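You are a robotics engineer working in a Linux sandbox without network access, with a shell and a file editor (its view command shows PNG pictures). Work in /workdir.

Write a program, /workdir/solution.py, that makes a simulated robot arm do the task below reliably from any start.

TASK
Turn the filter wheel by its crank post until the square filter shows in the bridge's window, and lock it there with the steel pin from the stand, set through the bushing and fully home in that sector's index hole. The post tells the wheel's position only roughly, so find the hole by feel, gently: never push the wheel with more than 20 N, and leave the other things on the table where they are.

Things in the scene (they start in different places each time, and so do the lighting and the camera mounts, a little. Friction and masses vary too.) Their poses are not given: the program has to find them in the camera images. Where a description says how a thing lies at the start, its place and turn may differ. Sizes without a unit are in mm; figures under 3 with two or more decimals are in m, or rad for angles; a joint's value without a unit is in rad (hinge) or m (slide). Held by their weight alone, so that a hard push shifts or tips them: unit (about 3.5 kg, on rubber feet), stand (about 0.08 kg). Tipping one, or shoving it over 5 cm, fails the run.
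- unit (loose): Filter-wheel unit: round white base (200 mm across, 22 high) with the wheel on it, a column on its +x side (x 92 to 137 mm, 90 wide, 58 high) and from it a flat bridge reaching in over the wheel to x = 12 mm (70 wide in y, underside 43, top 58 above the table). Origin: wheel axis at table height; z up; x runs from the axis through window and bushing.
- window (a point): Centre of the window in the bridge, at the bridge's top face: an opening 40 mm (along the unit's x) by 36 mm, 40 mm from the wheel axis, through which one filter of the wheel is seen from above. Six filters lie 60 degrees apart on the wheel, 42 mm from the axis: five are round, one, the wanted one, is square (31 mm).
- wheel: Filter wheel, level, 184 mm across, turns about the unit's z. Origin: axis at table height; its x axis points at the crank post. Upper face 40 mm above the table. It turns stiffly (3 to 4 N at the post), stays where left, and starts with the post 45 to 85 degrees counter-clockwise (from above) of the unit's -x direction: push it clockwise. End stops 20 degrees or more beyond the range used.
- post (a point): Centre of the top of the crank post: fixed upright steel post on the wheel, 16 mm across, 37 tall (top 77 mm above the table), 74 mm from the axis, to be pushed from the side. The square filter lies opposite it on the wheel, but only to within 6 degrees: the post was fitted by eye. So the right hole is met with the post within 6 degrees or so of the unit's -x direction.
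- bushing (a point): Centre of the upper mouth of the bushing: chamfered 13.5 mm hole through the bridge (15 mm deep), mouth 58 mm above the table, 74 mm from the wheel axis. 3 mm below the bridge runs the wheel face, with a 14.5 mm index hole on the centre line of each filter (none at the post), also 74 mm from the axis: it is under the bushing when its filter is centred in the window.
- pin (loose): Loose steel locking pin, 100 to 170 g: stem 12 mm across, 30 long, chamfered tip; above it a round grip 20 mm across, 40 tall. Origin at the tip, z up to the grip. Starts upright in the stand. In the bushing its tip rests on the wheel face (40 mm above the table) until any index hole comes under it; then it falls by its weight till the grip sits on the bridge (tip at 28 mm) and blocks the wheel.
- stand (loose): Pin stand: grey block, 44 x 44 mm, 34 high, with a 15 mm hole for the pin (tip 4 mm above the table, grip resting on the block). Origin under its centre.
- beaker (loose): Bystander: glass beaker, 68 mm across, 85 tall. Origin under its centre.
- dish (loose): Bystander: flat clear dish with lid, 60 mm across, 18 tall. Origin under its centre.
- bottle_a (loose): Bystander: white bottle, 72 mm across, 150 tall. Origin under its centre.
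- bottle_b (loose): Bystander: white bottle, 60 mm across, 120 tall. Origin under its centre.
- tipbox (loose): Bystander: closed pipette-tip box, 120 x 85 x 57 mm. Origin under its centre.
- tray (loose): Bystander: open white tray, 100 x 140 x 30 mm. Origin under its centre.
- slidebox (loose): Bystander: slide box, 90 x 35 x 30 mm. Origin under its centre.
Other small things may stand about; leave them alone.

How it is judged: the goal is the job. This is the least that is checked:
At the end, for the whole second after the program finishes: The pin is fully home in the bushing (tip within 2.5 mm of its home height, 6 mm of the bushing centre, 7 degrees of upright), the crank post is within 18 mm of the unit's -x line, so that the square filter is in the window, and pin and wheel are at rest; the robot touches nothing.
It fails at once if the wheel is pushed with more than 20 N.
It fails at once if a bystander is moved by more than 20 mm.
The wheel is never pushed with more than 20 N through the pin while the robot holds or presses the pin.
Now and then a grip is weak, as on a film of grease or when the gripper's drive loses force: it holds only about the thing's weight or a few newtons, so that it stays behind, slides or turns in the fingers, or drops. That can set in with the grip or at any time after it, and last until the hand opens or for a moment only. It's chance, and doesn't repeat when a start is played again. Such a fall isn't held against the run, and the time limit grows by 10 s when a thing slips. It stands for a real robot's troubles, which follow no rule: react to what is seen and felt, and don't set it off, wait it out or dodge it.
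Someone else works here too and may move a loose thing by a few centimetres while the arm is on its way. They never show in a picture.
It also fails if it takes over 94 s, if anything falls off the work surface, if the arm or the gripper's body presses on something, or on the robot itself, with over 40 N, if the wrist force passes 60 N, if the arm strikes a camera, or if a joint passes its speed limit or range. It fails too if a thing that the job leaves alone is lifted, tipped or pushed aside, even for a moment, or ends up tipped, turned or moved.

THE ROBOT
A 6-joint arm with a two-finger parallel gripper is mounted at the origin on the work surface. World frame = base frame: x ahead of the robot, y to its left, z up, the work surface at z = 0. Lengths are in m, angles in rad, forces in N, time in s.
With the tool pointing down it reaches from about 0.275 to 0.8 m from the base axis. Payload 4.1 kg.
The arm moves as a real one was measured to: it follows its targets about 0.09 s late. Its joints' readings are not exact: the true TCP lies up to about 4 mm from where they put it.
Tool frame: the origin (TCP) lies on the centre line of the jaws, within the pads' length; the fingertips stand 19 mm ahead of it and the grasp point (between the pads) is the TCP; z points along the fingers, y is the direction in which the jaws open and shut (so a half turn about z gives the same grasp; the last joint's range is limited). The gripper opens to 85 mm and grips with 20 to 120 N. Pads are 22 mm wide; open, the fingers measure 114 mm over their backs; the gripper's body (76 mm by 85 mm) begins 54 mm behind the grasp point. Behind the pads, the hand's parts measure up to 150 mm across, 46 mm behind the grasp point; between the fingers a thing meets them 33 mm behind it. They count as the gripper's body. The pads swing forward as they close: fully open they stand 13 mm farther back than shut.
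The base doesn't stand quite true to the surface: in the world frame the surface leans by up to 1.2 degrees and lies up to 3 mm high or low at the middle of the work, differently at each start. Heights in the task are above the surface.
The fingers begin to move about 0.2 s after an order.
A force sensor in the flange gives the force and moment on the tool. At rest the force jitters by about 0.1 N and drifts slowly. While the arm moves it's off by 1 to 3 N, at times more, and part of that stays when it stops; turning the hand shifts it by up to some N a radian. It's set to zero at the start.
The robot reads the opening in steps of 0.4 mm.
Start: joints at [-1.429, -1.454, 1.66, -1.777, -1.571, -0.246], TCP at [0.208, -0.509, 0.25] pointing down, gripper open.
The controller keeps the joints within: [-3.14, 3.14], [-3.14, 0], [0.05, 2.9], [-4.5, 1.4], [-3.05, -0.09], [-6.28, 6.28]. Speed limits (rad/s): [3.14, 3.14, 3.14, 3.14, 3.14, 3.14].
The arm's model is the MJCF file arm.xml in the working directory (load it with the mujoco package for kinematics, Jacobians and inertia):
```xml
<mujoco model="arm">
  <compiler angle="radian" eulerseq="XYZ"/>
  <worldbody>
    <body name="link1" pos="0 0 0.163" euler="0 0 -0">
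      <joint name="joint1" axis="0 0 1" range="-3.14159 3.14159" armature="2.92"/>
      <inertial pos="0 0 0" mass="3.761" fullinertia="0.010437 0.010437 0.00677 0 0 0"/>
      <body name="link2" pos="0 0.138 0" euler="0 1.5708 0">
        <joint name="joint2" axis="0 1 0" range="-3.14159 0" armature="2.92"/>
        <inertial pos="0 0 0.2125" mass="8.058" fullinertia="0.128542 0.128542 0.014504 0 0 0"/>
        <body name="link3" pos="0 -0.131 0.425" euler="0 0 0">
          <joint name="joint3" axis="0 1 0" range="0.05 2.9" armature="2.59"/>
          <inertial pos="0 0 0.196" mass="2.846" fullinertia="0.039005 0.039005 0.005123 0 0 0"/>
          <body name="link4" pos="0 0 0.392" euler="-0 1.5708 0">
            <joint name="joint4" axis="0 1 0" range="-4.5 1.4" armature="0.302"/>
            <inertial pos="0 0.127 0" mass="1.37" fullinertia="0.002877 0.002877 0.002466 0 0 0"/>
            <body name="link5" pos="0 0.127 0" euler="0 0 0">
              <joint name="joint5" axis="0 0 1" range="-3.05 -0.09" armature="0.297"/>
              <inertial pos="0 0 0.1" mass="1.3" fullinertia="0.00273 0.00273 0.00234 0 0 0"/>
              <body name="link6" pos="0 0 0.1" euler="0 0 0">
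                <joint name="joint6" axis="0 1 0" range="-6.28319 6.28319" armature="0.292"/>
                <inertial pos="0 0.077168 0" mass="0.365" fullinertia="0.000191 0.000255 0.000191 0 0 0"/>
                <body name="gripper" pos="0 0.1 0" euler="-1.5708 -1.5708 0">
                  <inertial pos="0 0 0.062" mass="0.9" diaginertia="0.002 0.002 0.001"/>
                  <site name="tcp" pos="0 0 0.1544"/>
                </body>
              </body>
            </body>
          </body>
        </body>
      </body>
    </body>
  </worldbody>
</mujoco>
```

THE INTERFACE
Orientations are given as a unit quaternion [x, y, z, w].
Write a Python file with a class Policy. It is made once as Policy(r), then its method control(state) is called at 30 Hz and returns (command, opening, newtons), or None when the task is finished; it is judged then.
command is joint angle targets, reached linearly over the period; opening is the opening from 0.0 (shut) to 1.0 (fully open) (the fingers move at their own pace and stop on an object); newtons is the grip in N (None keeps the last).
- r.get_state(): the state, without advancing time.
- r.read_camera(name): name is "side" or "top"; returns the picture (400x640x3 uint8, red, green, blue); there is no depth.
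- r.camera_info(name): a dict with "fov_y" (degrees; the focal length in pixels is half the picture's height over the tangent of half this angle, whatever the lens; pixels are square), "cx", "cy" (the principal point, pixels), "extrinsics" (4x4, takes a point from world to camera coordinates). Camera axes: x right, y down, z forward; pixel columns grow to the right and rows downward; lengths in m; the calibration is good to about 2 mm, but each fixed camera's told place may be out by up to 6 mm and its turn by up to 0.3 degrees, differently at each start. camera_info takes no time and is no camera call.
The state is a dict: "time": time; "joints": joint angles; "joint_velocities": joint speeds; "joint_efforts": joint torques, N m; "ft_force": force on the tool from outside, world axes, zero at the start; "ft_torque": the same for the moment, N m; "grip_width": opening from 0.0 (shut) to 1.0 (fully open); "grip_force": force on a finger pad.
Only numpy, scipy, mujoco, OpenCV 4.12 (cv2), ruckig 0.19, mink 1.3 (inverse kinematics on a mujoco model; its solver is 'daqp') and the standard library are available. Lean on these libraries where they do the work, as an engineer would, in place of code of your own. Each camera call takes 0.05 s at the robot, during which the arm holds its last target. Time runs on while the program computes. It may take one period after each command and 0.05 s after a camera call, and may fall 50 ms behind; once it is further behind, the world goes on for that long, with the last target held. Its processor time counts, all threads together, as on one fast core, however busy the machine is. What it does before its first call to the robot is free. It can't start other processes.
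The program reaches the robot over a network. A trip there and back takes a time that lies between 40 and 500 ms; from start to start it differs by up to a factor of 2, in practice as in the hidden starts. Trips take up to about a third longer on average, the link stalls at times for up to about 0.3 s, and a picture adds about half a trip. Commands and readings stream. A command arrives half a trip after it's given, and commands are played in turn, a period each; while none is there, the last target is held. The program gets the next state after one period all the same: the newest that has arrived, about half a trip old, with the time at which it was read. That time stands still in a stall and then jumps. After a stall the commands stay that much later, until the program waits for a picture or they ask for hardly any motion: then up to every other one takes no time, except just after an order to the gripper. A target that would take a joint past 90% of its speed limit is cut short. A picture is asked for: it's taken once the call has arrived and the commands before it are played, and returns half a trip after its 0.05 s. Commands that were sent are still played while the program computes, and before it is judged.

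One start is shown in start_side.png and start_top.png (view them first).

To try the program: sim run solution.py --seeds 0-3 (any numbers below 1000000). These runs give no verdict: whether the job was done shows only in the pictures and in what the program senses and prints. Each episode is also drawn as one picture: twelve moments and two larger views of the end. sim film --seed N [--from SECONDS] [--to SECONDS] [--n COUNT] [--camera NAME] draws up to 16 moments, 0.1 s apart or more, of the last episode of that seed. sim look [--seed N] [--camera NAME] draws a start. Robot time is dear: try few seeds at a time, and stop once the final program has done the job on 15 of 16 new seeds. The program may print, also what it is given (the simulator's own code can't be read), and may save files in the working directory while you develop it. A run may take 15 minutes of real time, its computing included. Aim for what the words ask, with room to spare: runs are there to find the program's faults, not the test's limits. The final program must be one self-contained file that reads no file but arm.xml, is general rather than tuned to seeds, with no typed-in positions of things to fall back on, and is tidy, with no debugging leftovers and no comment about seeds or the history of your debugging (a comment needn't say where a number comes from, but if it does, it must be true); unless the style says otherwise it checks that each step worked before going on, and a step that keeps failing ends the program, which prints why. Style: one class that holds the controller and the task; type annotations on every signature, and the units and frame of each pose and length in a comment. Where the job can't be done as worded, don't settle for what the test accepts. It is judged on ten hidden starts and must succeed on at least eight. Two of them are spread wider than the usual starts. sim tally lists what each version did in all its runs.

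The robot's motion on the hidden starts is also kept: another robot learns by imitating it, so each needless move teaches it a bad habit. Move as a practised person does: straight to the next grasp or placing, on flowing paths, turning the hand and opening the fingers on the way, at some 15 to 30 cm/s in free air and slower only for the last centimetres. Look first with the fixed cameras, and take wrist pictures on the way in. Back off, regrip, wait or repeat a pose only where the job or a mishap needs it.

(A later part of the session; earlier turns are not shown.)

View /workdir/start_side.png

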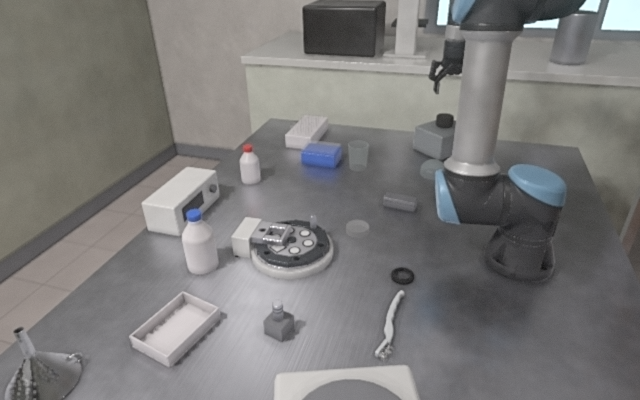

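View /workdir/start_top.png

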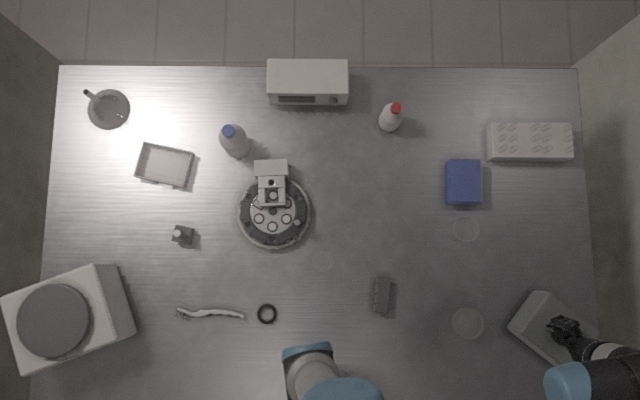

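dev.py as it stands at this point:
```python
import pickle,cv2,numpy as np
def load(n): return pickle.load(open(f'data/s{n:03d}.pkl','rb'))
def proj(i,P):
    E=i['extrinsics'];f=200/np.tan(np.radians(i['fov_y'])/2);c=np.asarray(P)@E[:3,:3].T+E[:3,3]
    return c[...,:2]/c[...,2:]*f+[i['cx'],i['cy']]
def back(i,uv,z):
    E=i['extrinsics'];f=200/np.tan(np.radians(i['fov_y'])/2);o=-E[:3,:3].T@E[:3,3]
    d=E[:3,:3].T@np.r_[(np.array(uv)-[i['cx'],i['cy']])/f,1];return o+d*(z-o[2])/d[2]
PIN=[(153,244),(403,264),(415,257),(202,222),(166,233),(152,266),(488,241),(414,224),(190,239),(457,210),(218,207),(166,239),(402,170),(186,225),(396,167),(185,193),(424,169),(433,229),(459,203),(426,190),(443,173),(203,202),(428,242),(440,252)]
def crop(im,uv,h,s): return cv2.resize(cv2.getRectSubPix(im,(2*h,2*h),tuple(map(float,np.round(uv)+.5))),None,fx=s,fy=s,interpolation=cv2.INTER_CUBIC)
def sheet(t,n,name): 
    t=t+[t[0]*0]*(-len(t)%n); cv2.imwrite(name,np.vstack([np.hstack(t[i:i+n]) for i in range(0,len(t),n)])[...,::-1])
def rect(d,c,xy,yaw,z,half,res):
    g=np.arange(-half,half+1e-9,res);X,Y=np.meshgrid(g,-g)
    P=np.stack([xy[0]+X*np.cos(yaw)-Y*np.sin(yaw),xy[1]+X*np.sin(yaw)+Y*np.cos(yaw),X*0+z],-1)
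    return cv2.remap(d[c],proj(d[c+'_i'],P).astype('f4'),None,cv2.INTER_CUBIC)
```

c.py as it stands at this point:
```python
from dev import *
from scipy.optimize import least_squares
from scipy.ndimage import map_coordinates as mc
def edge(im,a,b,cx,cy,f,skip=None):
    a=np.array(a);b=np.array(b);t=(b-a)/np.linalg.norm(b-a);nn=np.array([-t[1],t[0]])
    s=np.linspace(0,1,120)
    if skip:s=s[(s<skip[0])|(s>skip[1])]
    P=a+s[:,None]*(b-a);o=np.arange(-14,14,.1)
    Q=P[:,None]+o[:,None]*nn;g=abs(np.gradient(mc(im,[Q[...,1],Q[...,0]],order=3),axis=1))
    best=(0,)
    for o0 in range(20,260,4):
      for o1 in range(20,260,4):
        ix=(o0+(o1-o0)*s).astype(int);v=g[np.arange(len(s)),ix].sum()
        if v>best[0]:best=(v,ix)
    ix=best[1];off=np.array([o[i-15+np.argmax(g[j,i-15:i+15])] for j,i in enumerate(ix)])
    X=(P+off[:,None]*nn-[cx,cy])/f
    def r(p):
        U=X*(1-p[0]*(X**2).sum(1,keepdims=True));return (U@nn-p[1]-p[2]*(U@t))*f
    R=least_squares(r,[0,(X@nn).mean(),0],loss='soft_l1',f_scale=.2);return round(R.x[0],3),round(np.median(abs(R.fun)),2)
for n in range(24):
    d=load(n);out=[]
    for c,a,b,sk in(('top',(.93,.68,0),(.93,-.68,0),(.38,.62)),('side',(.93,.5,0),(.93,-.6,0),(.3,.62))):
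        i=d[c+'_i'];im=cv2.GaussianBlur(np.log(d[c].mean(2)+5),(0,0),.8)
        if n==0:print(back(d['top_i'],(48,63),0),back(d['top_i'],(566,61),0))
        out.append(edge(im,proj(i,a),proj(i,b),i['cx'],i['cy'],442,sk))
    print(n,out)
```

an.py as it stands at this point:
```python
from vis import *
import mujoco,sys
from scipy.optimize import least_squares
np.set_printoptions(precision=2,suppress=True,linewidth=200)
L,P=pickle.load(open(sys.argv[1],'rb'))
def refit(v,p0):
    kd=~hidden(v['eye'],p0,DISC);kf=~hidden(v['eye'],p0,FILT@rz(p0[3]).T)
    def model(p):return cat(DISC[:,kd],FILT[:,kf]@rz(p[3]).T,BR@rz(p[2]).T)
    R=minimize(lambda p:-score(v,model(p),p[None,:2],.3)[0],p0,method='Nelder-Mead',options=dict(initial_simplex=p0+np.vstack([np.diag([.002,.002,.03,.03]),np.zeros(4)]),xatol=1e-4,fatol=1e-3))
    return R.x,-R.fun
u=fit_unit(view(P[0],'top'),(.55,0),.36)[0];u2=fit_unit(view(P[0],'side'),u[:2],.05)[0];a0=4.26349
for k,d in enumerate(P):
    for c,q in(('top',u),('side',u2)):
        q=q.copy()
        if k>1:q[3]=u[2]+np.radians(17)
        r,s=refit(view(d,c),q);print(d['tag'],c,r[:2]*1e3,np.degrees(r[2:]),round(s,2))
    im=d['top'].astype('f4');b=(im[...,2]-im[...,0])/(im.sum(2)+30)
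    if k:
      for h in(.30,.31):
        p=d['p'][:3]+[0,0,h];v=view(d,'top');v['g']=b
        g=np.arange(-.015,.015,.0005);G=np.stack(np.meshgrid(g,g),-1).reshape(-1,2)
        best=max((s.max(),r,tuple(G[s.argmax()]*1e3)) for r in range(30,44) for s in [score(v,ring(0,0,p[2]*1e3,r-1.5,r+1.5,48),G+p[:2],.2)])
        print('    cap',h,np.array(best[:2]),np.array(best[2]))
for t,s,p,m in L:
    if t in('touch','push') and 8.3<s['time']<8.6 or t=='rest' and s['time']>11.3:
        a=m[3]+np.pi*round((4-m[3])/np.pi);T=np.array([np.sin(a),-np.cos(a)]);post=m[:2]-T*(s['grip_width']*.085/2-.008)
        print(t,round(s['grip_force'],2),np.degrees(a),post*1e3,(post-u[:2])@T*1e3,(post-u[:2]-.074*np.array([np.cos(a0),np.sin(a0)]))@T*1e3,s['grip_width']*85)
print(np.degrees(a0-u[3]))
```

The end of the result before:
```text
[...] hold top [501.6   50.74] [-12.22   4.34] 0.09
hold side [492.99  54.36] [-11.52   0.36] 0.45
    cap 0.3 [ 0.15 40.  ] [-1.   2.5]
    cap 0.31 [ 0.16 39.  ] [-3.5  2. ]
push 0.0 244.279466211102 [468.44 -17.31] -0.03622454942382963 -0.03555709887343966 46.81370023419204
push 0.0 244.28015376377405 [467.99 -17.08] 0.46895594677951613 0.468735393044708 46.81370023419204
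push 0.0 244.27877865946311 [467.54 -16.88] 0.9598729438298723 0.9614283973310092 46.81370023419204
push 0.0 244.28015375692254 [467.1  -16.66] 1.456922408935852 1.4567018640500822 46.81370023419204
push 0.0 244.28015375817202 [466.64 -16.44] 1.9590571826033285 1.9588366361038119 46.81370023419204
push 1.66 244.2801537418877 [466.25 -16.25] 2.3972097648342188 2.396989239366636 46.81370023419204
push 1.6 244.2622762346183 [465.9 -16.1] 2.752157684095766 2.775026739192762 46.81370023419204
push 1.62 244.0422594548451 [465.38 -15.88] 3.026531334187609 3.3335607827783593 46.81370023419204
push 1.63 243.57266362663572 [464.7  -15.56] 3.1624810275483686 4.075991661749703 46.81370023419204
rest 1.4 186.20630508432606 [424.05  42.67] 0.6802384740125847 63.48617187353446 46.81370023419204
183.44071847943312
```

```bash
cd /workdir; cat > c.py <<'E'
from dev import *
L,P=pickle.load(open('data/exp0.pkl','rb'));t=[]
p=P[-2]['p'][:3].copy();p[2]=.08
for d in (P[0],P[2],P[-2],P[-1]): t.append(crop(d['side'],proj(d['side_i'],p),30,8))
for d in (P[0],P[2],P[-2],P[-1]): t.append(np.clip(128+2*(crop(d['side'],proj(d['side_i'],p),30,8).astype(int)-t[1]),0,255).astype('u1'))
sheet(t,4,'pics/z.png')
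E
python c.py
```

View /workdir/pics/z.png

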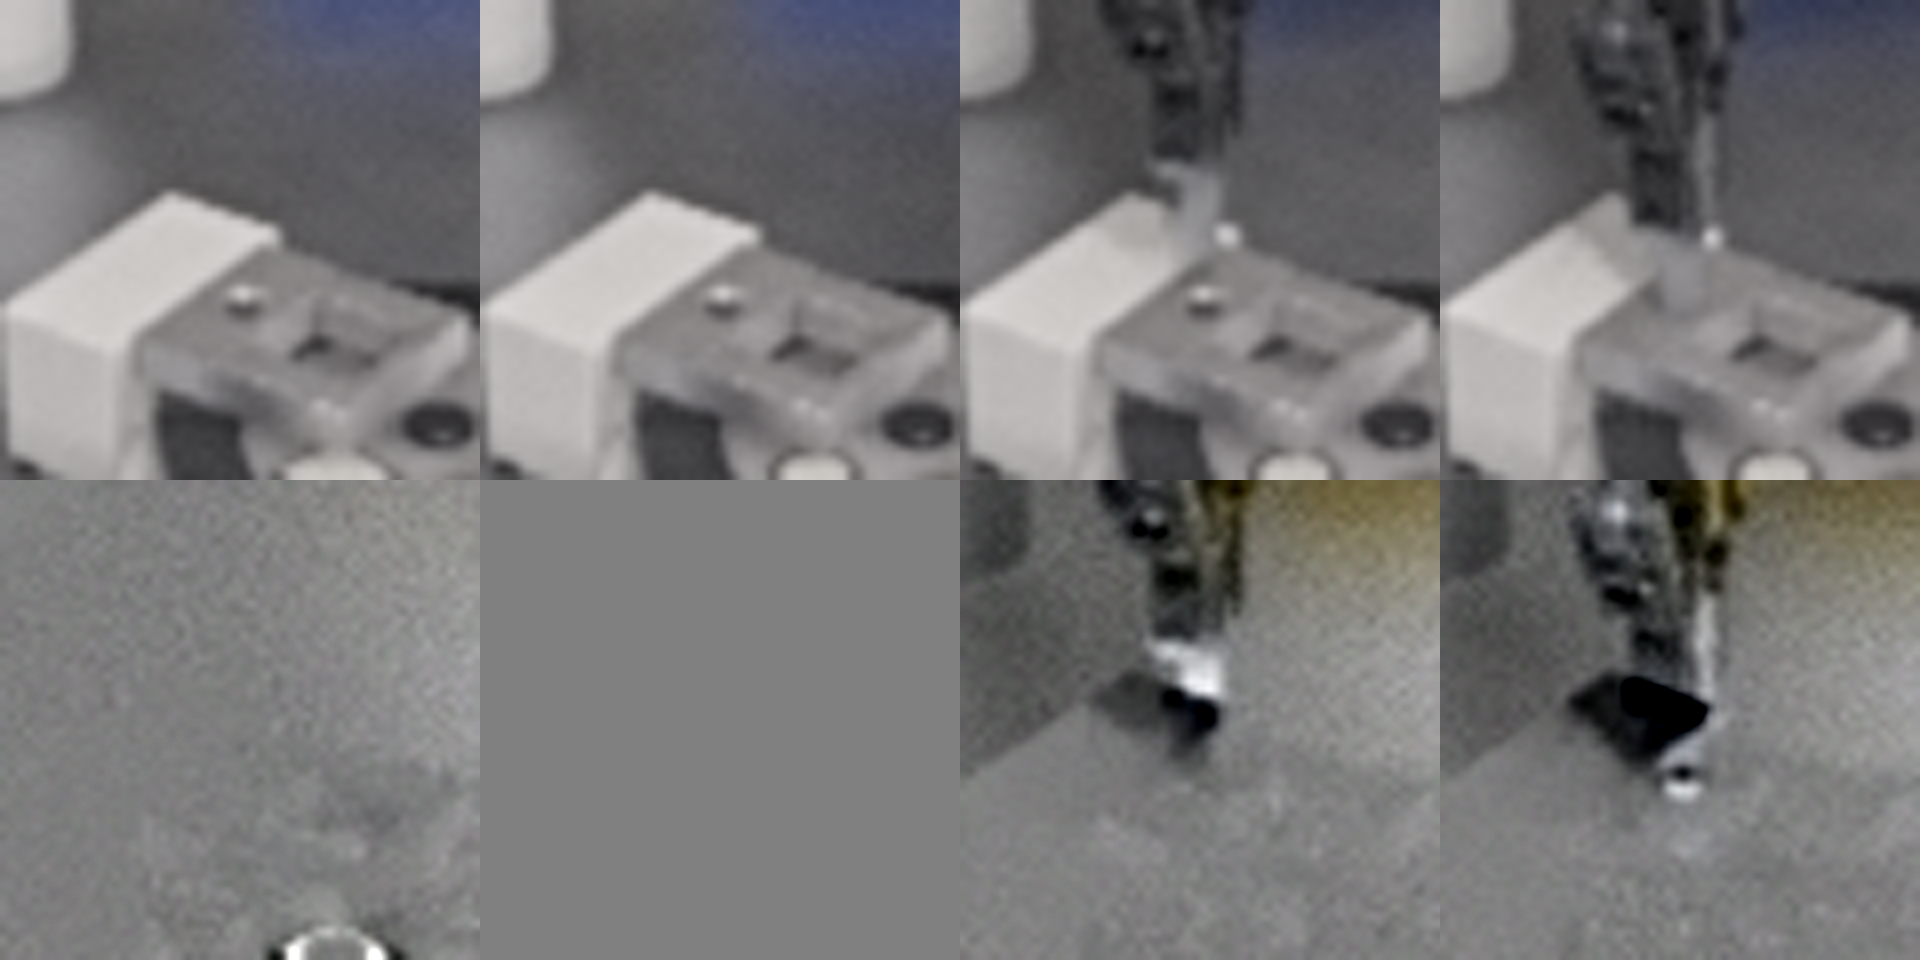

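```bash
cd /workdir; cat > solution.py <<'E'
"""Turn the filter wheel to its square filter and lock it with the pin.

The hand pushes the crank post with the inner face of one pad until the plain
wheel face lies under the bushing, sets the pin into the bushing, and pushes on
until the pin has dropped and blocks the wheel.

Lengths are in m, angles in rad, forces in N and times in s unless marked mm.
  world frame: the robot's base frame, as the joint readings place the hand.
  scene frame: the world frame as the top camera places things on a table at
      z = 0. world = scene + offset; touching the post refines the offset.
  hand pose: [x, y, z, yaw, tilt] of the TCP in the world frame. yaw is the
      heading of the tool's x axis; tilt leans the fingers towards that heading.
  unit pose: [x, y, yaw, wheel] in the scene frame. wheel is the heading of the
      square filter from the wheel axis.
  pattern: array (2, n, 3) of point pairs that straddle a thing's visible edges,
      the brighter point first, in that thing's frame.
"""
from collections import deque
from collections.abc import Callable, Generator
from typing import Any

import cv2
import mink
import mujoco
import numpy as np
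import ruckig
from scipy.optimize import minimize
from scipy.spatial.transform import Rotation

Array = np.ndarray
View = dict[str, Array]          # "image", "matrix" (scene point to pixel), "eye" (scene frame)
Steps = Generator[None, None, Any]   # yields once per control period

PERIOD = 1 / 30
JAW_RANGE = 0.085
JAW_OPEN = 0.050                 # opening around the post and the pin
GRIP_FORCE = 30.0

# The things; heights are above the table.
CRANK = 0.074                    # wheel axis to post and to bushing
POST_RADIUS = 0.008
BRIDGE_TOP = 0.058
WHEEL_TOP = 0.040
PIN_LENGTH = 0.070
PIN_TIP_IN_STAND = 0.004

# TCP heights above the table.
PUSH_HEIGHT = 0.076
GRASP_HEIGHT = 0.066
HOVER_HEIGHT = 0.128
TRAVEL_HEIGHT = 0.150
CARRY_CLEARANCE = 0.110          # height of the pin's tip while it is carried

TRAVEL_SPEED = 0.28
NEAR_SPEED = 0.12
FEEL_SPEED = 0.008
PAUSE_ANGLE = np.radians(20)     # square filter short of the window while the pin is set
ATTEMPTS = 4


class Policy:
    """Controller and task. The task is a generator that advances one period per call."""

    def __init__(self, r: Any) -> None:
        self.robot = r
        self.model = mujoco.MjModel.from_xml_path("arm.xml")
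        self.data = mujoco.MjData(self.model)
        self.solver = mink.Configuration(self.model)
        self.tcp_task = mink.FrameTask("tcp", "site", position_cost=1.0, orientation_cost=1.0)
        self.limits = [mink.ConfigurationLimit(self.model)]
        self.patterns = self._make_patterns()

        self.state = r.get_state()
        self.solver.update(self.state["joints"])
        self.tcp, axes = self._tool_frame(self.state["joints"])   # measured, world frame
        self.pose = np.r_[self.tcp, np.arctan2(axes[1, 0], axes[0, 0]), 0.0]   # commanded hand pose
        self.velocity = np.zeros(5)      # of the commanded hand pose
        self.opening = JAW_RANGE
        self.wrenches: deque[Array] = deque(maxlen=6)   # latest force and moment readings
        self.tare = np.zeros(6)

        self.unit = np.zeros(4)          # unit pose
        self.post_skew = 0.0             # post's angle from straight opposite the square filter
        self.pin = np.zeros(2)           # pin's axis, scene frame
        self.pin_tip = np.zeros(3)       # held pin's tip from the TCP, world axes
        self.offset = np.zeros(3)        # scene frame to world frame
        self.offset_cov = np.eye(2) * 0.0035 ** 2
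        self.side_shift = np.zeros(3)    # scene frame to the side camera's world frame
        self.side_score = 0.0            # how well the unit matches in the side camera
        self.stand_view: View = {}       # side view from when the pin was last located
        self.task = self._run()

    def control(self, state: dict[str, Any]) -> tuple[Array, float, float] | None:
        """Advance the task by one period and return joint targets, opening and grip."""
        self.state = state
        self.tcp, _ = self._tool_frame(state["joints"])
        self.wrenches.append(np.r_[state["ft_force"], state["ft_torque"]])
        before = self.pose.copy()
        try:
            next(self.task)
        except StopIteration:
            return None
        except RuntimeError as reason:
            print(f"Stopped: {reason}")
            return None
        self.velocity = (self.pose - before) / PERIOD
        return self._joints_for(self.pose), self.opening / JAW_RANGE, GRIP_FORCE

    # ---------------------------------------------------------------- task

    def _run(self) -> Steps:
        self._survey()
        yield from self._turn_to_pause()
        for _ in range(ATTEMPTS):
            if (yield from self._pick_pin()) and (yield from self._set_pin()):
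                break
            yield from self._find_pin_again()
        else:
            raise RuntimeError("the pin could not be brought into the bushing")
        yield from self._turn_until_locked()
        print("Done: the square filter is in the window and the pin locks the wheel.")

    def _turn_to_pause(self) -> Steps:
        """Turn the wheel past the last wrong hole, calibrating the offset on the post."""
        self.opening = JAW_OPEN
        for _ in range(ATTEMPTS):
            if not (yield from self._straddle_post()):
                continue
            start = self._post()
            end = self.unit[2] + np.pi + self.post_skew + PAUSE_ANGLE
            touch = yield from self._sweep_to_contact(end)
            if touch is not None:
                self._calibrate(start, *touch)
                yield from self._sweep(end, 0.06)
            yield from self._settle()
            moved = self._track_unit(self.unit[2] + PAUSE_ANGLE)
            if self._pad_force() > 1 and not moved:
                self._calibrate(self._post(), self.tcp, self._pad_angle())
            if abs(self.unit[3] - self.unit[2] - PAUSE_ANGLE) < np.radians(14):
                return
        raise RuntimeError("the wheel does not follow the push on its post")

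    def _straddle_post(self) -> Steps:
        """Lower the open fingers around the post; False if they met something."""
        for _ in range(ATTEMPTS):
            yield from self._travel(self._pad_pose(self._post_angle() + 0.013 / CRANK, HOVER_HEIGHT))
            if not self._track_unit():
                break
        self._zero_force()
        down = self._pad_pose(self._post_angle() + 0.013 / CRANK, PUSH_HEIGHT)
        return (yield from self._move([down], NEAR_SPEED, self._bumped))

    def _pick_pin(self) -> Steps:
        """Grip the pin in its stand; False if it is not in the fingers afterwards."""
        self.opening = JAW_OPEN
        # The hand keeps this yaw up to the bushing, so camera error along the pads cancels.
        yaw = self._nearest_yaw(self.unit[2] + self.post_skew + PAUSE_ANGLE)
        for _ in range(ATTEMPTS):
            yield from self._travel(self._above(self.pin, HOVER_HEIGHT, yaw))
            if not self._stand_moved():
                break
            yield from self._find_pin_again()
        self._zero_force()
        if not (yield from self._move([self._above(self.pin, GRASP_HEIGHT, yaw)], NEAR_SPEED, self._bumped)):
            return False
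        self.pin_tip = np.array([0, 0, PIN_TIP_IN_STAND - GRASP_HEIGHT])
        return (yield from self._grip())

    def _set_pin(self) -> Steps:
        """Carry the pin to the bushing and leave it standing on the wheel; False if it was lost."""
        for _ in range(ATTEMPTS):
            hover = self._tip_pose(BRIDGE_TOP + 0.030)
            level = CARRY_CLEARANCE + self.offset[2] - self.pin_tip[2]
            path = [hover]
            if np.linalg.norm((hover - self.pose)[:2]) > 0.06:
                path = [np.r_[self.pose[:2], level, self.pose[3:]], np.r_[hover[:2], level, hover[3:]], hover]
            if not (yield from self._move(path, TRAVEL_SPEED, self._pin_lost)):
                return False
            if not self._track_unit():
                break
        yield from self._hold(0.2)
        self._zero_force()
        if not (yield from self._insert()):
            return False
        self.opening = JAW_OPEN
        yield from self._hold(1.5, lambda: self._jaw_gap() > 0.030)
        return True

    def _insert(self) -> Steps:
        """Feel the held pin through the bushing onto the wheel face; False if it was lost."""
        mouth = self._tip_pose(BRIDGE_TOP)[2]      # TCP height with the tip at the mouth
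        for _ in range(ATTEMPTS):
            yield from self._press_down(mouth)
            if self._pin_lost():
                return False
            if mouth - self.tcp[2] > 0.013 or (yield from self._search_hole()):
                self.pose[:3] = self.tcp
                return True
            mouth = min(mouth, self.tcp[2] + 0.002) if self.tcp[2] < mouth else self.tcp[2]
        raise RuntimeError("the pin does not enter the bushing")

    def _press_down(self, mouth: float) -> Steps:
        """Lower the pin, yielding sideways to the chamfers, until it bears on something flat."""
        heights: deque[float] = deque(maxlen=8)
        for _ in range(int(15 / PERIOD)):
            force = self._tip_force()
            above = np.clip((self.tcp[2] - mouth - 0.006) / 0.008, 0, 1)
            self._feed_down(force[2], 0.0017 + 0.0018 * above, FEEL_SPEED * (1 + above))
            sideways = np.linalg.norm(force[:2])
            if sideways > 1.0:
                self._nudge(np.s_[:2], self.tcp[:2] + force[:2] * (1 - 1.0 / sideways) * 2e-4, FEEL_SPEED)
            if force[2] > 3 and sideways < 1.0 + 0.3 * force[2]:
                heights.append(self.tcp[2])
            else:
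                heights.clear()
            if self._pin_lost() or mouth - self.tcp[2] > 0.030:
                return
            if len(heights) == heights.maxlen or (force[2] > 3 and mouth - self.tcp[2] > 0.013):
                return
            yield

    def _search_hole(self) -> Steps:
        """Slide the tip in a spiral. True if walls hold it already, False once it dips into the mouth."""
        centre = self.tcp[:2].copy()
        turn = 0.0
        while turn < 5 * np.pi:
            force = self._tip_force()
            walled = np.linalg.norm(force[:2]) > 3 + 0.6 * force[2]
            if walled and np.linalg.norm(self.tcp[:2] - centre) < 0.0025:
                self.pose[:2] = centre
                return True
            if walled or force[2] < 1.5:
                self.pose[:2] = self.tcp[:2]
                return False
            self._feed_down(force[2], 0.0012, FEEL_SPEED)
            radius = 0.003 + 0.0035 * turn / (2 * np.pi)
            goal = centre + radius * self._heading(self.pose[3] + turn)
            self._nudge(np.s_[:2], goal, FEEL_SPEED * 0.8)
            if np.allclose(self.pose[:2], goal, atol=1e-4):
                turn += FEEL_SPEED * PERIOD / radius
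            yield
        raise RuntimeError("no hole was felt around the bushing's place")

    def _turn_until_locked(self) -> Steps:
        """Push the post on until the fallen pin blocks the wheel, then withdraw."""
        behind = self._pad_pose(self._post_angle() + 0.007 / CRANK, PUSH_HEIGHT)
        over = behind + 0.25 * (self.pose - behind)
        over[2] = self.pose[2] + 0.005
        yield from self._move([over, behind], 0.18)
        self._look("top"); self._look("side")
        aligned = self.unit[2] + np.pi + self.post_skew
        yield from self._sweep(aligned + np.radians(3), 0.035)
        locked = yield from self._feel_for_lock(aligned - np.radians(9))
        yield from self._move(self._leave(self.pose), NEAR_SPEED * 1.5)
        self._look("top")
        self._track_unit(self.unit[2])
        if not locked or abs(self.unit[3] - self.unit[2]) > np.radians(4):
            raise RuntimeError("the pin did not lock the wheel at the square filter")

    def _feel_for_lock(self, end: float) -> Steps:
        """Creep on, never far ahead of the last reading; True when the wheel is blocked."""
        angle = self._pad_angle(self.pose[:3])
        running = max(self._pad_force(), 3.0)
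        for _ in range(int(12 / PERIOD)):
            if self._pad_force() > running + 3:
                return True
            if angle < end:
                break
            angle = min(angle, max(angle - 0.006 * PERIOD / CRANK, self._pad_angle() - 0.0017 / CRANK))
            self.pose = self._pad_pose(angle, PUSH_HEIGHT)
            yield
        return False

    def _find_pin_again(self) -> Steps:
        """Swing the arm out of the top camera's way and locate the pin anew."""
        self.opening = JAW_OPEN
        aside = 0.33 * self._heading(np.arctan2(self.pin[1], self.pin[0]) - 0.55)
        yield from self._travel(np.r_[aside, 0.2, self.pose[3], 0])
        top = self._look("top")
        self.stand_view = self._look("side")
        pin = self._find_pin(top, self.pin, 0.09)
        if pin is None:
            raise RuntimeError("the pin is not to be seen")
        self.pin = pin

    # -------------------------------------------------------- task geometry

    @staticmethod
    def _heading(angle: float) -> Array:
        return np.array([np.cos(angle), np.sin(angle)])

    def _post_angle(self) -> float:
        """Heading of the post from the wheel axis."""
        return self.unit[3] + np.pi + self.post_skew

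    def _post(self) -> Array:
        """Post's axis, scene frame."""
        return self.unit[:2] + CRANK * self._heading(self._post_angle())

    def _nearest_yaw(self, yaw: float) -> float:
        """Of yaw and its half turns, which grasp alike, the one nearest the present yaw."""
        return yaw + np.pi * np.round((self.pose[3] - yaw) / np.pi)

    def _above(self, place: Array, height: float, yaw: float) -> Array:
        """Upright hand pose over a place in the scene frame, at a height above the table."""
        return np.r_[np.r_[place, height] + self.offset, yaw, 0]

    def _pad_pose(self, angle: float, height: float) -> Array:
        """Hand pose whose trailing pad just touches a post at this heading from the wheel axis."""
        ahead = (JAW_OPEN / 2 - POST_RADIUS) * self._heading(angle - np.pi / 2)
        return self._above(self.unit[:2] + CRANK * self._heading(angle) + ahead, height, self._nearest_yaw(angle))

    def _pad_angle(self, tcp: Array | None = None) -> float:
        """Inverse of _pad_pose for a TCP position in the world frame, by default the measured one."""
        x, y = ((self.tcp if tcp is None else tcp) - self.offset)[:2] - self.unit[:2]
        angle = np.arctan2(y, x) + np.arctan2(JAW_OPEN / 2 - POST_RADIUS, CRANK)
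        return self.unit[2] + (angle - self.unit[2]) % (2 * np.pi)

    def _tip_pose(self, height: float) -> Array:
        """Hand pose with the held pin's tip on the bushing's axis, at a height above the table."""
        bushing = self.unit[:2] + CRANK * self._heading(self.unit[2])
        return np.r_[np.r_[bushing, height] + self.offset - self.pin_tip, self.pose[3:]]

    def _calibrate(self, post: Array, tcp: Array, angle: float) -> None:
        """Kalman update of the offset: the pad, at this TCP (world) and angle, touched the post (scene)."""
        normal = self._heading(angle - np.pi / 2)
        felt = normal @ (tcp[:2] - post) - (self._jaw_gap() / 2 - POST_RADIUS)
        surprise = felt - normal @ self.offset[:2]
        variance = normal @ self.offset_cov @ normal + 0.0008 ** 2
        if abs(surprise) < 4 * np.sqrt(variance):
            gain = self.offset_cov @ normal / variance
            self.offset[:2] += gain * surprise
            self.offset_cov -= np.outer(gain, normal @ self.offset_cov)

    # --------------------------------------------------------------- motion

    def _tool_frame(self, joints: Array) -> tuple[Array, Array]:
        """TCP position and tool axes in the world frame."""
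        self.data.qpos[:] = joints
        mujoco.mj_kinematics(self.model, self.data)
        site = self.data.site("tcp")
        return site.xpos.copy(), site.xmat.reshape(3, 3).copy()

    def _joints_for(self, pose: Array) -> Array:
        axes = Rotation.from_euler("ZYX", [pose[3], -pose[4], np.pi]).as_matrix()
        self.tcp_task.set_target(mink.SE3.from_rotation_and_translation(mink.SO3.from_matrix(axes), pose[:3]))
        for _ in range(3):
            step = mink.solve_ik(self.solver, [self.tcp_task], 1.0, "daqp", damping=1e-6, limits=self.limits)
            self.solver.integrate_inplace(step, 1.0)
        return self.solver.q

    @staticmethod
    def _profile(length: float, speed: float) -> Array:
        """Distance covered after each period of a jerk-limited move from rest to rest."""
        request = ruckig.InputParameter(1)
        request.target_position = [length]
        request.max_velocity, request.max_acceleration, request.max_jerk = [speed], [0.7], [5.0]
        motion = ruckig.Trajectory(1)
        ruckig.Ruckig(1).calculate(request, motion)
        times = np.arange(PERIOD, motion.duration + PERIOD, PERIOD)
        return np.array([motion.at_time(min(t, motion.duration))[0][0] for t in times])

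    def _move(self, path: list[Array], speed: float, stop: Callable[[], bool] = lambda: False) -> Steps:
        """Flow through hand poses, overlapping the legs to round the corners; False if stopped."""
        steps = np.zeros((0, 5))
        begin = 0
        for start, goal in zip([self.pose] + path, path):
            leg = goal - start
            length = max(np.linalg.norm(leg[:3]), 0.22 * np.linalg.norm(leg[3:]))
            if length < 1e-4:
                continue
            covered = self._profile(length, speed)
            begin = max(begin, len(steps) - len(covered) + 3) if len(steps) else 0
            steps = np.pad(steps, ((0, max(0, begin + len(covered) - len(steps))), (0, 0)))
            steps[begin:begin + len(covered)] += np.outer(np.diff(covered, prepend=0), leg / length)
            begin += int(np.searchsorted(covered, max(length - 0.035, 0.45 * length)))
        for step in steps:
            if stop():
                yield from self._brake()
                return False
            self.pose = self.pose + step
            yield
        return True

    def _brake(self) -> Steps:
        """Come to rest: back at once from a contact, smoothly in free air."""
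        if self._bumped():
            self.pose[:3] = self.tcp + [0, 0, 0.002]
            yield
            return
        velocity = self.velocity
        for share in np.linspace(1, 0, 9):
            self.pose = self.pose + share * velocity * PERIOD
            yield

    def _leave(self, goal: Array) -> list[Array]:
        """Hand poses that take the fingers off the post, if they touch it, and up to travel height."""
        up = np.r_[self.pose[:2], max(self.pose[2], TRAVEL_HEIGHT + self.offset[2]), self.pose[3:]]
        if self._pad_force() < 1 or self._jaw_gap() < 0.030:
            return [up]
        back = np.r_[0.008 * self._heading(self._pad_angle() + np.pi / 2), 0, 0, 0]
        return [self.pose + back, up + back]

    def _travel(self, goal: Array) -> Steps:
        """Take the empty hand to a hand pose, clear of the things on the table."""
        level = TRAVEL_HEIGHT + self.offset[2]
        path = [goal]
        if np.linalg.norm((goal - self.pose)[:2]) > 0.06 or self.pose[2] < HOVER_HEIGHT - 0.02:
            path = self._leave(goal) + [np.r_[goal[:2], max(goal[2], level), goal[3:]], goal]
        yield from self._move(path, TRAVEL_SPEED)

    def _sweep_to_contact(self, end: float) -> Steps:
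        """Bring the pad up to the post; the TCP (world) and pad angle at first touch, or None."""
        angle, free = self._pad_angle(self.pose[:3]), self.tcp
        while angle > end:
            if self._pad_force() > 1:
                touch = (free + self.tcp) / 2
                return touch, self._pad_angle(touch)
            free = self.tcp
            angle -= 0.022 * PERIOD / CRANK
            self.pose = self._pad_pose(angle, PUSH_HEIGHT)
            yield
        return None

    def _sweep(self, end: float, speed: float) -> Steps:
        """Push the post clockwise to a pad angle, or until the wheel resists."""
        angle = self._pad_angle(self.pose[:3])
        error = self.pose - self._pad_pose(angle, PUSH_HEIGHT)
        pace = np.linalg.norm(self.velocity[:2])
        while angle > end and self._pad_force() < 9:
            pace = min(speed, pace + 0.15 * PERIOD, np.sqrt(2 * 0.1 * (angle - end) * CRANK) + 0.004)
            angle -= pace * PERIOD / CRANK
            error *= 0.85
            self.pose = self._pad_pose(angle, PUSH_HEIGHT) + error
            yield

    def _nudge(self, axes: slice, goal: Array, speed: float) -> None:
        """Step these coordinates of the hand pose towards a goal (world frame)."""
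        gap = goal - self.pose[axes]
        self.pose[axes] += gap * min(1, speed * PERIOD / max(np.linalg.norm(gap), 1e-9))

    def _feed_down(self, force: float, lead: float, speed: float) -> None:
        """Aim at most `lead` below the last reading, which bounds the force whatever the link's delay."""
        self._nudge(np.s_[2:3], self.tcp[2:] - lead + 1.4e-4 * max(force - 1, 0), speed)

    def _hold(self, seconds: float, until: Callable[[], bool] = lambda: False) -> Steps:
        for _ in range(round(seconds / PERIOD)):
            if until():
                return
            yield

    def _settle(self) -> Steps:
        """Wait until the readings show the hand at rest."""
        yield from self._hold(1.0, lambda: np.linalg.norm(self.tcp - self.pose[:3]) < 0.001)

    def _grip(self) -> Steps:
        """Close the fingers; True if they hold the pin's grip."""
        self.opening = 0.0
        yield from self._hold(1.5, lambda: self._pin_lost() or self.state["grip_force"] > 0.6 * GRIP_FORCE)
        return 0.016 < self._jaw_gap() < 0.024

    # ---------------------------------------------------------------- touch

    def _jaw_gap(self) -> float:
        return self.state["grip_width"] * JAW_RANGE

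    def _pad_force(self) -> float:
        """Force on the one pad that pushes the post; the reading is the mean of both pads."""
        return 2 * self.state["grip_force"]

    def _pin_lost(self) -> bool:
        return self._jaw_gap() < 0.015

    def _zero_force(self) -> None:
        self.tare = np.mean(self.wrenches, axis=0)

    def _bumped(self) -> bool:
        return self.state["ft_force"][2] - self.tare[2] > 7

    def _tip_force(self) -> Array:
        """Force on the held pin's tip, world axes. Its level part comes from the quieter moment."""
        wrench = np.mean(list(self.wrenches)[-2:], axis=0) - self.tare
        arm = 0.18 * self._tool_frame(self.state["joints"])[1][:, 2] + self.pin_tip
        level = np.array([wrench[4], -wrench[3]]) + arm[:2] * wrench[2]
        return np.r_[level / arm[2], wrench[2]]

    # --------------------------------------------------------------- vision

    @staticmethod
    def _spin(points: Array, angle: float) -> Array:
        """Points turned about z."""
        c, s = np.cos(angle), np.sin(angle)
        return points @ np.array([[c, s, 0], [-s, c, 0], [0, 0, 1]])

    @staticmethod
    def _circle(x: float, y: float, z: float, bright: float, dark: float, count: int) -> Array:
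        """Pattern of a level circle from its centre and two radii, all in mm."""
        a = np.linspace(0, 2 * np.pi, count, endpoint=False)
        return 1e-3 * np.array([np.c_[x + r * np.cos(a), y + r * np.sin(a), np.full(count, z)] for r in (bright, dark)])

    @staticmethod
    def _edge(start: tuple[float, ...], end: tuple[float, ...], bright: tuple[float, ...], count: int) -> Array:
        """Pattern of a straight edge from its ends and the step to its brighter side, all in mm."""
        points = np.linspace(start, end, count)
        return 1e-3 * np.array([points + bright, points - bright])

    def _square(self, x: float, z: float, bright: float, dark: float, count: int) -> Array:
        """Pattern of a level square on the x axis from its centre and two half widths, all in mm."""
        middle, reach = (bright + dark) / 2, 0.75 * min(bright, dark)
        side = self._edge((middle, -reach, z), (middle, reach, z), (bright - middle, 0, 0), count)
        return np.hstack([self._spin(side, k * np.pi / 2) for k in range(4)]) + [x * 1e-3, 0, 0]

    def _make_patterns(self) -> dict[str, Array]:
        """Patterns of the things. The wheel's have x towards the square filter. Figures in mm."""
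        circle, edge, square = self._circle, self._edge, self._square
        sectors = [self._heading(k * np.pi / 3) for k in range(6)]
        return {
            "rough": np.hstack([circle(0, 0, 40, 55, 66, 16), circle(0, 0, 40, 55, 82, 12), circle(0, 0, 40, 15, 5, 4)]),
            "disc": np.hstack([circle(0, 0, 40, 57.5, 63, 48), circle(0, 0, 40, 13, 7, 12)]),
            "filters": np.hstack([circle(*42 * s, 40, r, 12.7, 12) for s in sectors[1:] for r in (9, 16.5)]
                                 + [square(42, 40, r, 14.3, 3) for r in (10.5, 18)]
                                 + [circle(*74 * s, 40, 10, 4, 8) for s in sectors if s[0] > -0.9]),
            "bridge": np.hstack([circle(74, 0, 58, 11, 4.5, 16), edge((137, -40, 58), (137, 40, 58), (-2.5, 0, 0), 12)]
                                + [e for s in (-1, 1) for e in (
                                    edge((52, 35 * s, 58), (82, 35 * s, 58), (0, -2.5 * s, 0), 8),
                                    edge((24, 18 * s, 58), (56, 18 * s, 58), (0, 2.5 * s, 0), 6),
                                    edge((96, 45 * s, 58), (133, 45 * s, 58), (0, -2.5 * s, 0), 8))]),
            "post": circle(-74, 0, 77, 5, 11, 12),
            "cap": circle(0, 0, 74, 7.5, 12.5, 20),
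            "block": square(0, 34, 24.5, 19.5, 6),
        }

    def _look(self, camera: str) -> View:
        """Take a picture. Its brightness is logarithmic, so contrasts don't depend on the light."""
        picture = self.robot.read_camera(camera)
        info = self.robot.camera_info(camera)
        focal = picture.shape[0] / 2 / np.tan(np.radians(info["fov_y"]) / 2)
        lens = np.array([[focal, 0, info["cx"]], [0, focal, info["cy"]], [0, 0, 1]])
        extrinsics = np.array(info["extrinsics"])[:3]
        if camera == "side":
            extrinsics[:, 3] += extrinsics[:, :3] @ self.side_shift
        image = cv2.GaussianBlur(np.log(picture.mean(axis=2, dtype=np.float32) + 8), (0, 0), 0.6)
        return {"image": image, "matrix": lens @ extrinsics, "eye": -extrinsics[:, :3].T @ extrinsics[:, 3]}

    @staticmethod
    def _pixels(view: View, points: Array) -> Array:
        """Pixel (column, row) of points in the scene frame."""
        rays = points @ view["matrix"][:, :3].T + view["matrix"][:, 3]
        return rays[..., :2] / rays[..., 2:]

    def _sample(self, view: View, points: Array) -> Array:
        """Brightness at points in the scene frame."""
        pixels = self._pixels(view, points.reshape(-1, points.shape[-2], 3)).astype(np.float32)
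        values = cv2.remap(view["image"], pixels, None, cv2.INTER_LINEAR, borderMode=cv2.BORDER_REPLICATE)
        return values.reshape(points.shape[:-1])

    def _match(self, view: View, pattern: Array, places: Array, contrast: float = 0.15) -> Array:
        """Agreement, -1 to 1, of a pattern with the picture at each of some places (scene frame)."""
        places = np.atleast_2d(places)
        shifts = np.c_[places, np.zeros(len(places))][:, None]
        bright, dark = (self._sample(view, points + shifts) for points in pattern)
        return np.tanh((bright - dark) / contrast).mean(axis=1)

    @staticmethod
    def _grid(centre: Array, reach: float, step: float) -> Array:
        ticks = np.arange(-reach, reach + step / 2, step)
        return np.stack(np.meshgrid(ticks, ticks), axis=-1).reshape(-1, 2) + centre

    def _clear_of_bridge(self, view: View, pattern: Array, unit: Array) -> Array:
        """Which pairs of a pattern (world axes, about the wheel axis) the bridge leaves in sight."""
        eye = self._spin(view["eye"] - np.r_[unit[:2], 0], -unit[2])
        points = self._spin(pattern.mean(axis=0), -unit[2])
        clear = np.ones(len(points), dtype=bool)
        for height in (0.043, BRIDGE_TOP):
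            crossing = points + (eye - points) * (height - WHEEL_TOP) / (eye[2] - WHEEL_TOP)
            clear &= (crossing[:, 0] < 0.009) | (np.abs(crossing[:, 1]) > 0.038)
        return clear

    def _refine_unit(self, views: list[View], unit: Array, with_yaw: bool) -> tuple[Array, float]:
        """Best unit pose near a guess, and its match. The yaw is only fitted on request."""
        parts = []
        for view in views:
            wheel = np.hstack([self.patterns["disc"], self.patterns["filters"]])
            parts.append(wheel[:, self._clear_of_bridge(view, self._spin(wheel, unit[3]), unit)])

        def mismatch(pose: Array) -> float:
            fixed = [self._spin(self.patterns["bridge"], pose[2])] if with_yaw else []
            return -np.mean([self._match(view, np.hstack([self._spin(wheel, pose[3])] + fixed), pose[:2], 0.3)
                             for view, wheel in zip(views, parts)])

        free = np.diag([0.002, 0.002, 0.03, 0.03])[[0, 1, 2, 3] if with_yaw else [0, 1, 3]]
        simplex = np.eye(len(free) + 1, len(free), -1)
        best = minimize(lambda x: mismatch(unit + x @ free), simplex[0], method="Nelder-Mead",
                        options={"initial_simplex": simplex, "xatol": 0.05, "fatol": 1e-3})
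        return unit + best.x @ free, -best.fun

    def _best_angle(self, views: list[View], name: str, place: Array, angles: Array) -> float:
        """The turn at which a pattern at a place (scene frame) matches best."""
        scores = [sum(self._match(view, self._spin(self.patterns[name], a), place, 0.3)[0] for view in views)
                  for a in angles]
        return angles[np.argmax(scores)]

    def _best_place(self, views: list[View], name: str, places: Array) -> Array:
        return places[np.argmax(sum(self._match(view, self.patterns[name], places, 0.3) for view in views))]

    def _survey(self) -> None:
        """Locate the unit, the post and the pin, and make a first guess at the offset."""
        top, side = self._look("top"), self._look("side")
        place = self._best_place([top], "rough", self._grid(np.array([0.5, 0.0]), 0.35, 0.005))
        place = self._best_place([top], "disc", self._grid(place, 0.006, 0.001))
        yaw = self._best_angle([top], "bridge", place, np.radians(np.arange(-180, 180, 2)))
        wheel = self._best_angle([top], "filters", place, yaw + np.radians(np.arange(25, 110, 2)))
        self.unit, score = self._refine_unit([top], np.r_[place, yaw, wheel], with_yaw=True)
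        if score < 0.35:
            raise RuntimeError("the filter-wheel unit is not to be seen")
        post = self._best_angle([top], "post", self.unit[:2], self.unit[3] + np.radians(np.arange(-12, 12, 0.2)))
        self.post_skew = post - self.unit[3]

        place = self._best_place([side], "rough", self._grid(self.unit[:2], 0.05, 0.003))
        seen, self.side_score = self._refine_unit([side], np.r_[place, self.unit[2:]], with_yaw=False)
        self.side_shift = np.r_[seen[:2] - self.unit[:2], 0]
        self.offset = self._triangulate(top, side, np.r_[self.unit[:2], WHEEL_TOP])
        side["matrix"][:, 3] += side["matrix"][:, :3] @ self.side_shift
        self.stand_view = side

        pin = self._find_pin(top, np.array([0.5, 0.0]), 0.6)
        if pin is None:
            raise RuntimeError("the pin is not to be seen")
        self.pin = pin

    def _triangulate(self, top: View, side: View, hub: Array) -> Array:
        """Offset that best reconciles both cameras' rays to the hub (scene frame) with the table's height."""
        weights, pull = np.diag([0, 0, 2.5]), np.zeros(3)
        for view, shift in ((top, np.zeros(3)), (side, self.side_shift)):
            ray = hub + shift - view["eye"]
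            across = np.eye(3) - np.outer(ray, ray) / (ray @ ray)
            weights, pull = weights + across, pull + across @ shift
        return np.linalg.solve(weights, pull)

    def _track_unit(self, wheel: float | None = None) -> bool:
        """Update the unit pose, given roughly where the wheel was turned to. True if the unit has moved."""
        side = self._look("side")
        guess = self.unit.copy()
        if wheel is not None:
            guess[3] = self._best_angle([side], "filters", guess[:2], wheel + np.radians(np.arange(-28, 29, 2)))
        seen, score = self._refine_unit([side], guess, with_yaw=False)
        if score > 0.6 * self.side_score and np.linalg.norm(seen[:2] - self.unit[:2]) < 0.002:
            if wheel is not None:
                self.unit[3] = seen[3]
            return False
        views = [side, self._look("top")]
        place = self._best_place([side], "rough", self._grid(self.unit[:2], 0.08, 0.003))
        place = self._best_place(views, "disc", self._grid(place, 0.006, 0.001))
        turns = np.radians(np.arange(-24, 25, 2))
        turn = self._best_angle(views, "filters", place, guess[3] + turns) - guess[3]
        self.unit, _ = self._refine_unit(views, np.r_[place, guess[2:] + turn], with_yaw=True)
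        return True

    def _find_pin(self, top: View, centre: Array, reach: float) -> Array | None:
        """Axis (scene frame) of the pin in its stand near a place: a bright disc on a darker block."""
        step = 0.002
        places = self._grid(centre, reach, step)
        size = round(np.sqrt(len(places)))
        image = self._sample(top, np.c_[places, np.full(len(places), 0.074)].reshape(size, size, 3))
        scores = np.zeros_like(image)
        for bright, dark in np.round(self.patterns["cap"][..., :2] / step).astype(int).swapaxes(0, 1):
            scores += np.tanh((np.roll(image, -bright[::-1], (0, 1)) - np.roll(image, -dark[::-1], (0, 1))) / 0.1)
        peaks = (scores == cv2.dilate(scores, np.ones((9, 9)))).ravel()
        radius = np.linalg.norm(places, axis=1)
        peaks &= (radius > 0.25) & (radius < 0.82) & (np.linalg.norm(places - self.unit[:2], axis=1) > 0.105)
        rough = places[peaks][np.argsort(-scores.ravel()[peaks])[:20]]
        found = [self._best_place([top], "cap", self._grid(place, 0.003, 0.0005)) for place in rough]
        likeness = [self._pin_likeness(top, place) for place in found]
        return found[np.argmax(likeness)] if found and max(likeness) > 0.7 else None

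    def _pin_likeness(self, top: View, place: Array) -> float:
        """About 1 for the standing pin at this place (scene frame), less for other bright spots."""
        def ring(radius: float, height: float) -> Array:
            return self._sample(top, self._circle(0, 0, height, radius, radius, 24)[0] + np.r_[place, 0])

        inside = np.r_[ring(3, 74), ring(7, 74)]
        level = np.median(inside)
        closed = np.tanh((level - np.minimum(ring(12, 74), ring(14, 74))) / 0.1).mean()
        uneven = np.abs(inside - level).clip(max=0.15).mean() / 0.15
        wider = np.tanh((ring(11.5, 74) - ring(16.5, 74)).clip(min=0) / 0.3).mean()
        on_block = np.tanh((np.median(ring(48, 34)) - np.median(ring(17, 34))) / 0.12)
        return closed - 0.7 * uneven - 0.7 * wider + 0.3 * on_block

    def _stand_moved(self) -> bool:
        """Whether the side camera now shows the stand elsewhere than when the pin was located."""
        views = self.stand_view, self._look("side")
        corners = np.array([[x, y, z] for x in (-0.022, 0.022) for y in (-0.022, 0.022) for z in (0, 0.04)])
        pixels = self._pixels(views[0], corners + np.r_[self.pin, 0])
        margin = 40
        (left, upper), (right, lower) = np.floor(pixels.min(axis=0)).astype(int), np.ceil(pixels.max(axis=0)).astype(int)
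        before, now = (np.pad(cv2.GaussianBlur(v["image"], (0, 0), 0.7) - cv2.GaussianBlur(v["image"], (0, 0), 3), margin)
                       for v in views)
        patch = before[upper + margin:lower + margin, left + margin:right + margin]
        likeness = cv2.matchTemplate(now[upper:lower + 2 * margin, left:right + 2 * margin], patch, cv2.TM_CCOEFF_NORMED)
        stayed = likeness[margin, margin]
        return stayed < 0.4 or likeness.max() > stayed + 0.1
E
cat > c.py <<'E'
from dev import *
import solution,time,sys
np.set_printoptions(precision=2,suppress=True,linewidth=200)
class R:
    def __init__(s,d):s.d=d
    def get_state(s):return dict(joints=np.array([-1.429,-1.454,1.66,-1.777,-1.571,-.246]))
    def read_camera(s,c):return s.d[c]
    def camera_info(s,c):return s.d[c+'_i']
if __name__=='__main__':
  for n in range(24):
    d=load(n);p=solution.Policy(R(d));lk=[];f=p._pin_likeness
    p._pin_likeness=lambda t,x:(lk.append((f(t,x),x)),lk[-1][0])[1]
    t=time.time();p._survey();t=time.time()-t;lk.sort(key=lambda r:-r[0])
    print(n,'%.2f'%t,p.unit[:2]*1e3,np.degrees([p.unit[2],p.unit[3]-p.unit[2],p.post_skew]),p.offset*1e3,'%.2f'%p.side_score,np.linalg.norm(p.pin-back(d['top_i'],PIN[n],.074)[:2])<.02,*['%.2f %s'%r for r in lk[:3]])
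E
python c.py
```

```text
0 0.15 [501.06  50.55] [-14.26  74.83   3.8 ] [-3.4  -0.13 -0.42] 0.57 True 0.96 [0.43 0.41] 0.63 [ 0.15 -0.58] 0.55 [ 0.59 -0.01]
1 0.13 [614.98  16.63] [12.68 57.21  4.  ] [ 0.13 -0.52  0.34] 0.43 True 1.12 [ 0.37 -0.23] 0.66 [ 0.21 -0.49] 0.52 [ 0.23 -0.59]
2 0.12 [638.77  45.03] [-11.7   66.46   3.4 ] [ 0.5   1.46 -0.75] 0.46 True 1.04 [ 0.4  -0.28] 0.81 [0.75 0.27] 0.75 [ 0.35 -0.17]
3 0.12 [ 573.26 -101.06] [ 2.46 48.78  2.4 ] [-0.22  0.19 -0.18] 0.42 True 1.01 [0.46 0.31] 0.75 [ 0.35 -0.22] 0.64 [ 0.82 -0.07]
4 0.12 [519.31 -27.66] [-12.23  67.37   3.4 ] [ 2.38  1.42 -0.52] 0.46 True 0.92 [0.45 0.4 ] 0.88 [0.46 0.37] 0.62 [0.26 0.29]
5 0.13 [544.36 160.15] [-6.93 47.74  4.2 ] [-0.04 -0.28  0.14] 0.55 True 0.98 [0.36 0.42] 0.54 [0.35 0.39] 0.51 [0.17 0.6 ]
6 0.12 [622.84  84.17] [-3.87 81.51  3.4 ] [1.56 0.28 0.15] 0.55 True 0.97 [ 0.45 -0.48] 0.69 [0.26 0.29] 0.59 [0.26 0.25]
7 0.12 [580.19 -36.27] [-7.95 56.69  3.8 ] [ 2.29  0.95 -0.19] 0.45 True 1.10 [ 0.49 -0.25] 0.84 [0.75 0.2 ] 0.80 [ 0.47 -0.24]
8 0.12 [556.97 133.82] [ 8.05 76.55  4.4 ] [-2.   -1.21  0.32] 0.55 True 1.08 [0.43 0.3 ] 0.71 [0.26 0.29] 0.70 [ 0.74 -0.34]
9 0.12 [643.26   5.77] [ 7.79 71.14  3.6 ] [-1.98  3.9  -2.75] 0.40 True 1.02 [ 0.52 -0.38] 0.67 [ 0.15 -0.58] 0.53 [0.21 0.52]
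10 0.12 [642.22  63.37] [-10.75  64.09   4.6 ] [ 0.4   2.58 -1.36] 0.34 True 1.00 [0.5  0.24] 0.74 [ 0.21 -0.5 ] 0.53 [ 0.17 -0.55]
11 0.12 [ 566.74 -106.85] [-13.24  51.25   2.8 ] [ 5.83  1.52 -0.05] 0.35 True 1.10 [0.44 0.4 ] 0.69 [0.25 0.29] 0.64 [ 0.3  -0.59]
12 0.12 [608.11 141.64] [-9.94 58.33  2.  ] [ 1.37  0.54 -0.03] 0.54 True 0.94 [ 0.62 -0.25] 0.74 [ 0.29 -0.16] 0.73 [0.26 0.29]
13 0.12 [495.38  81.46] [-7.1  48.68  4.  ] [-3.27 -1.55  0.35] 0.57 True 1.03 [0.48 0.34] 0.66 [0.37 0.59] 0.55 [0.59 0.03]
14 0.13 [459.16 -85.13] [10.66 68.26  3.2 ] [ 2.06 -0.03  0.35] 0.46 True 1.01 [ 0.61 -0.23] 0.67 [0.26 0.26] 0.66 [ 0.67 -0.46]
15 0.13 [646.33  38.52] [-13.53  66.1    4.  ] [-1.92  0.64 -0.72] 0.46 True 1.01 [0.55 0.36] 0.72 [ 0.67 -0.46] 0.72 [0.57 0.34]
16 0.16 [615.3  55.3] [-4.44 67.61  3.2 ] [3.96 0.05 0.7 ] 0.57 True 0.94 [ 0.63 -0.3 ] 0.88 [ 0.61 -0.27] 0.67 [0.26 0.29]
17 0.13 [ 464.39 -115.17] [-3.63 53.81  2.8 ] [ 2.42 -1.5   1.4 ] 0.44 True 1.04 [ 0.46 -0.29] 0.70 [ 0.23 -0.59] 0.61 [0.36 0.59]
18 0.12 [507.38 -20.22] [-12.28  81.25   2.  ] [-0.32  1.53 -0.98] 0.49 True 1.02 [ 0.52 -0.37] 0.78 [ 0.53 -0.35] 0.65 [ 0.62 -0.29]
19 0.13 [550.77   2.16] [-12.47  56.79   2.8 ] [ 0.79 -1.16  0.83] 0.51 True 0.97 [ 0.58 -0.31] 0.75 [ 0.3  -0.57] 0.74 [ 0.68 -0.46]
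20 0.13 [ 488.94 -122.46] [ 1.02 60.08  2.2 ] [3.14 0.63 0.11] 0.47 True 0.99 [ 0.6  -0.38] 0.73 [0.26 0.29] 0.68 [0.26 0.25]
21 0.13 [457.45 -92.28] [-11.56  68.     3.2 ] [-5.23 -1.04 -0.07] 0.42 True 1.01 [0.56 0.28] 0.60 [ 0.39 -0.18] 0.59 [0.27 0.3 ]
22 0.14 [625.97  53.74] [ 4.79 61.7   4.  ] [-0.54  1.54 -1.01] 0.41 True 1.04 [ 0.43 -0.28] 0.80 [0.75 0.26] 0.80 [ 0.31 -0.18]
23 0.15 [538.7  139.93] [-11.61  69.16   2.4 ] [-0.81  0.93 -0.63] 0.61 True 1.00 [ 0.39 -0.35] 0.81 [ 0.38 -0.32] 0.73 [0.81 0.07]
```

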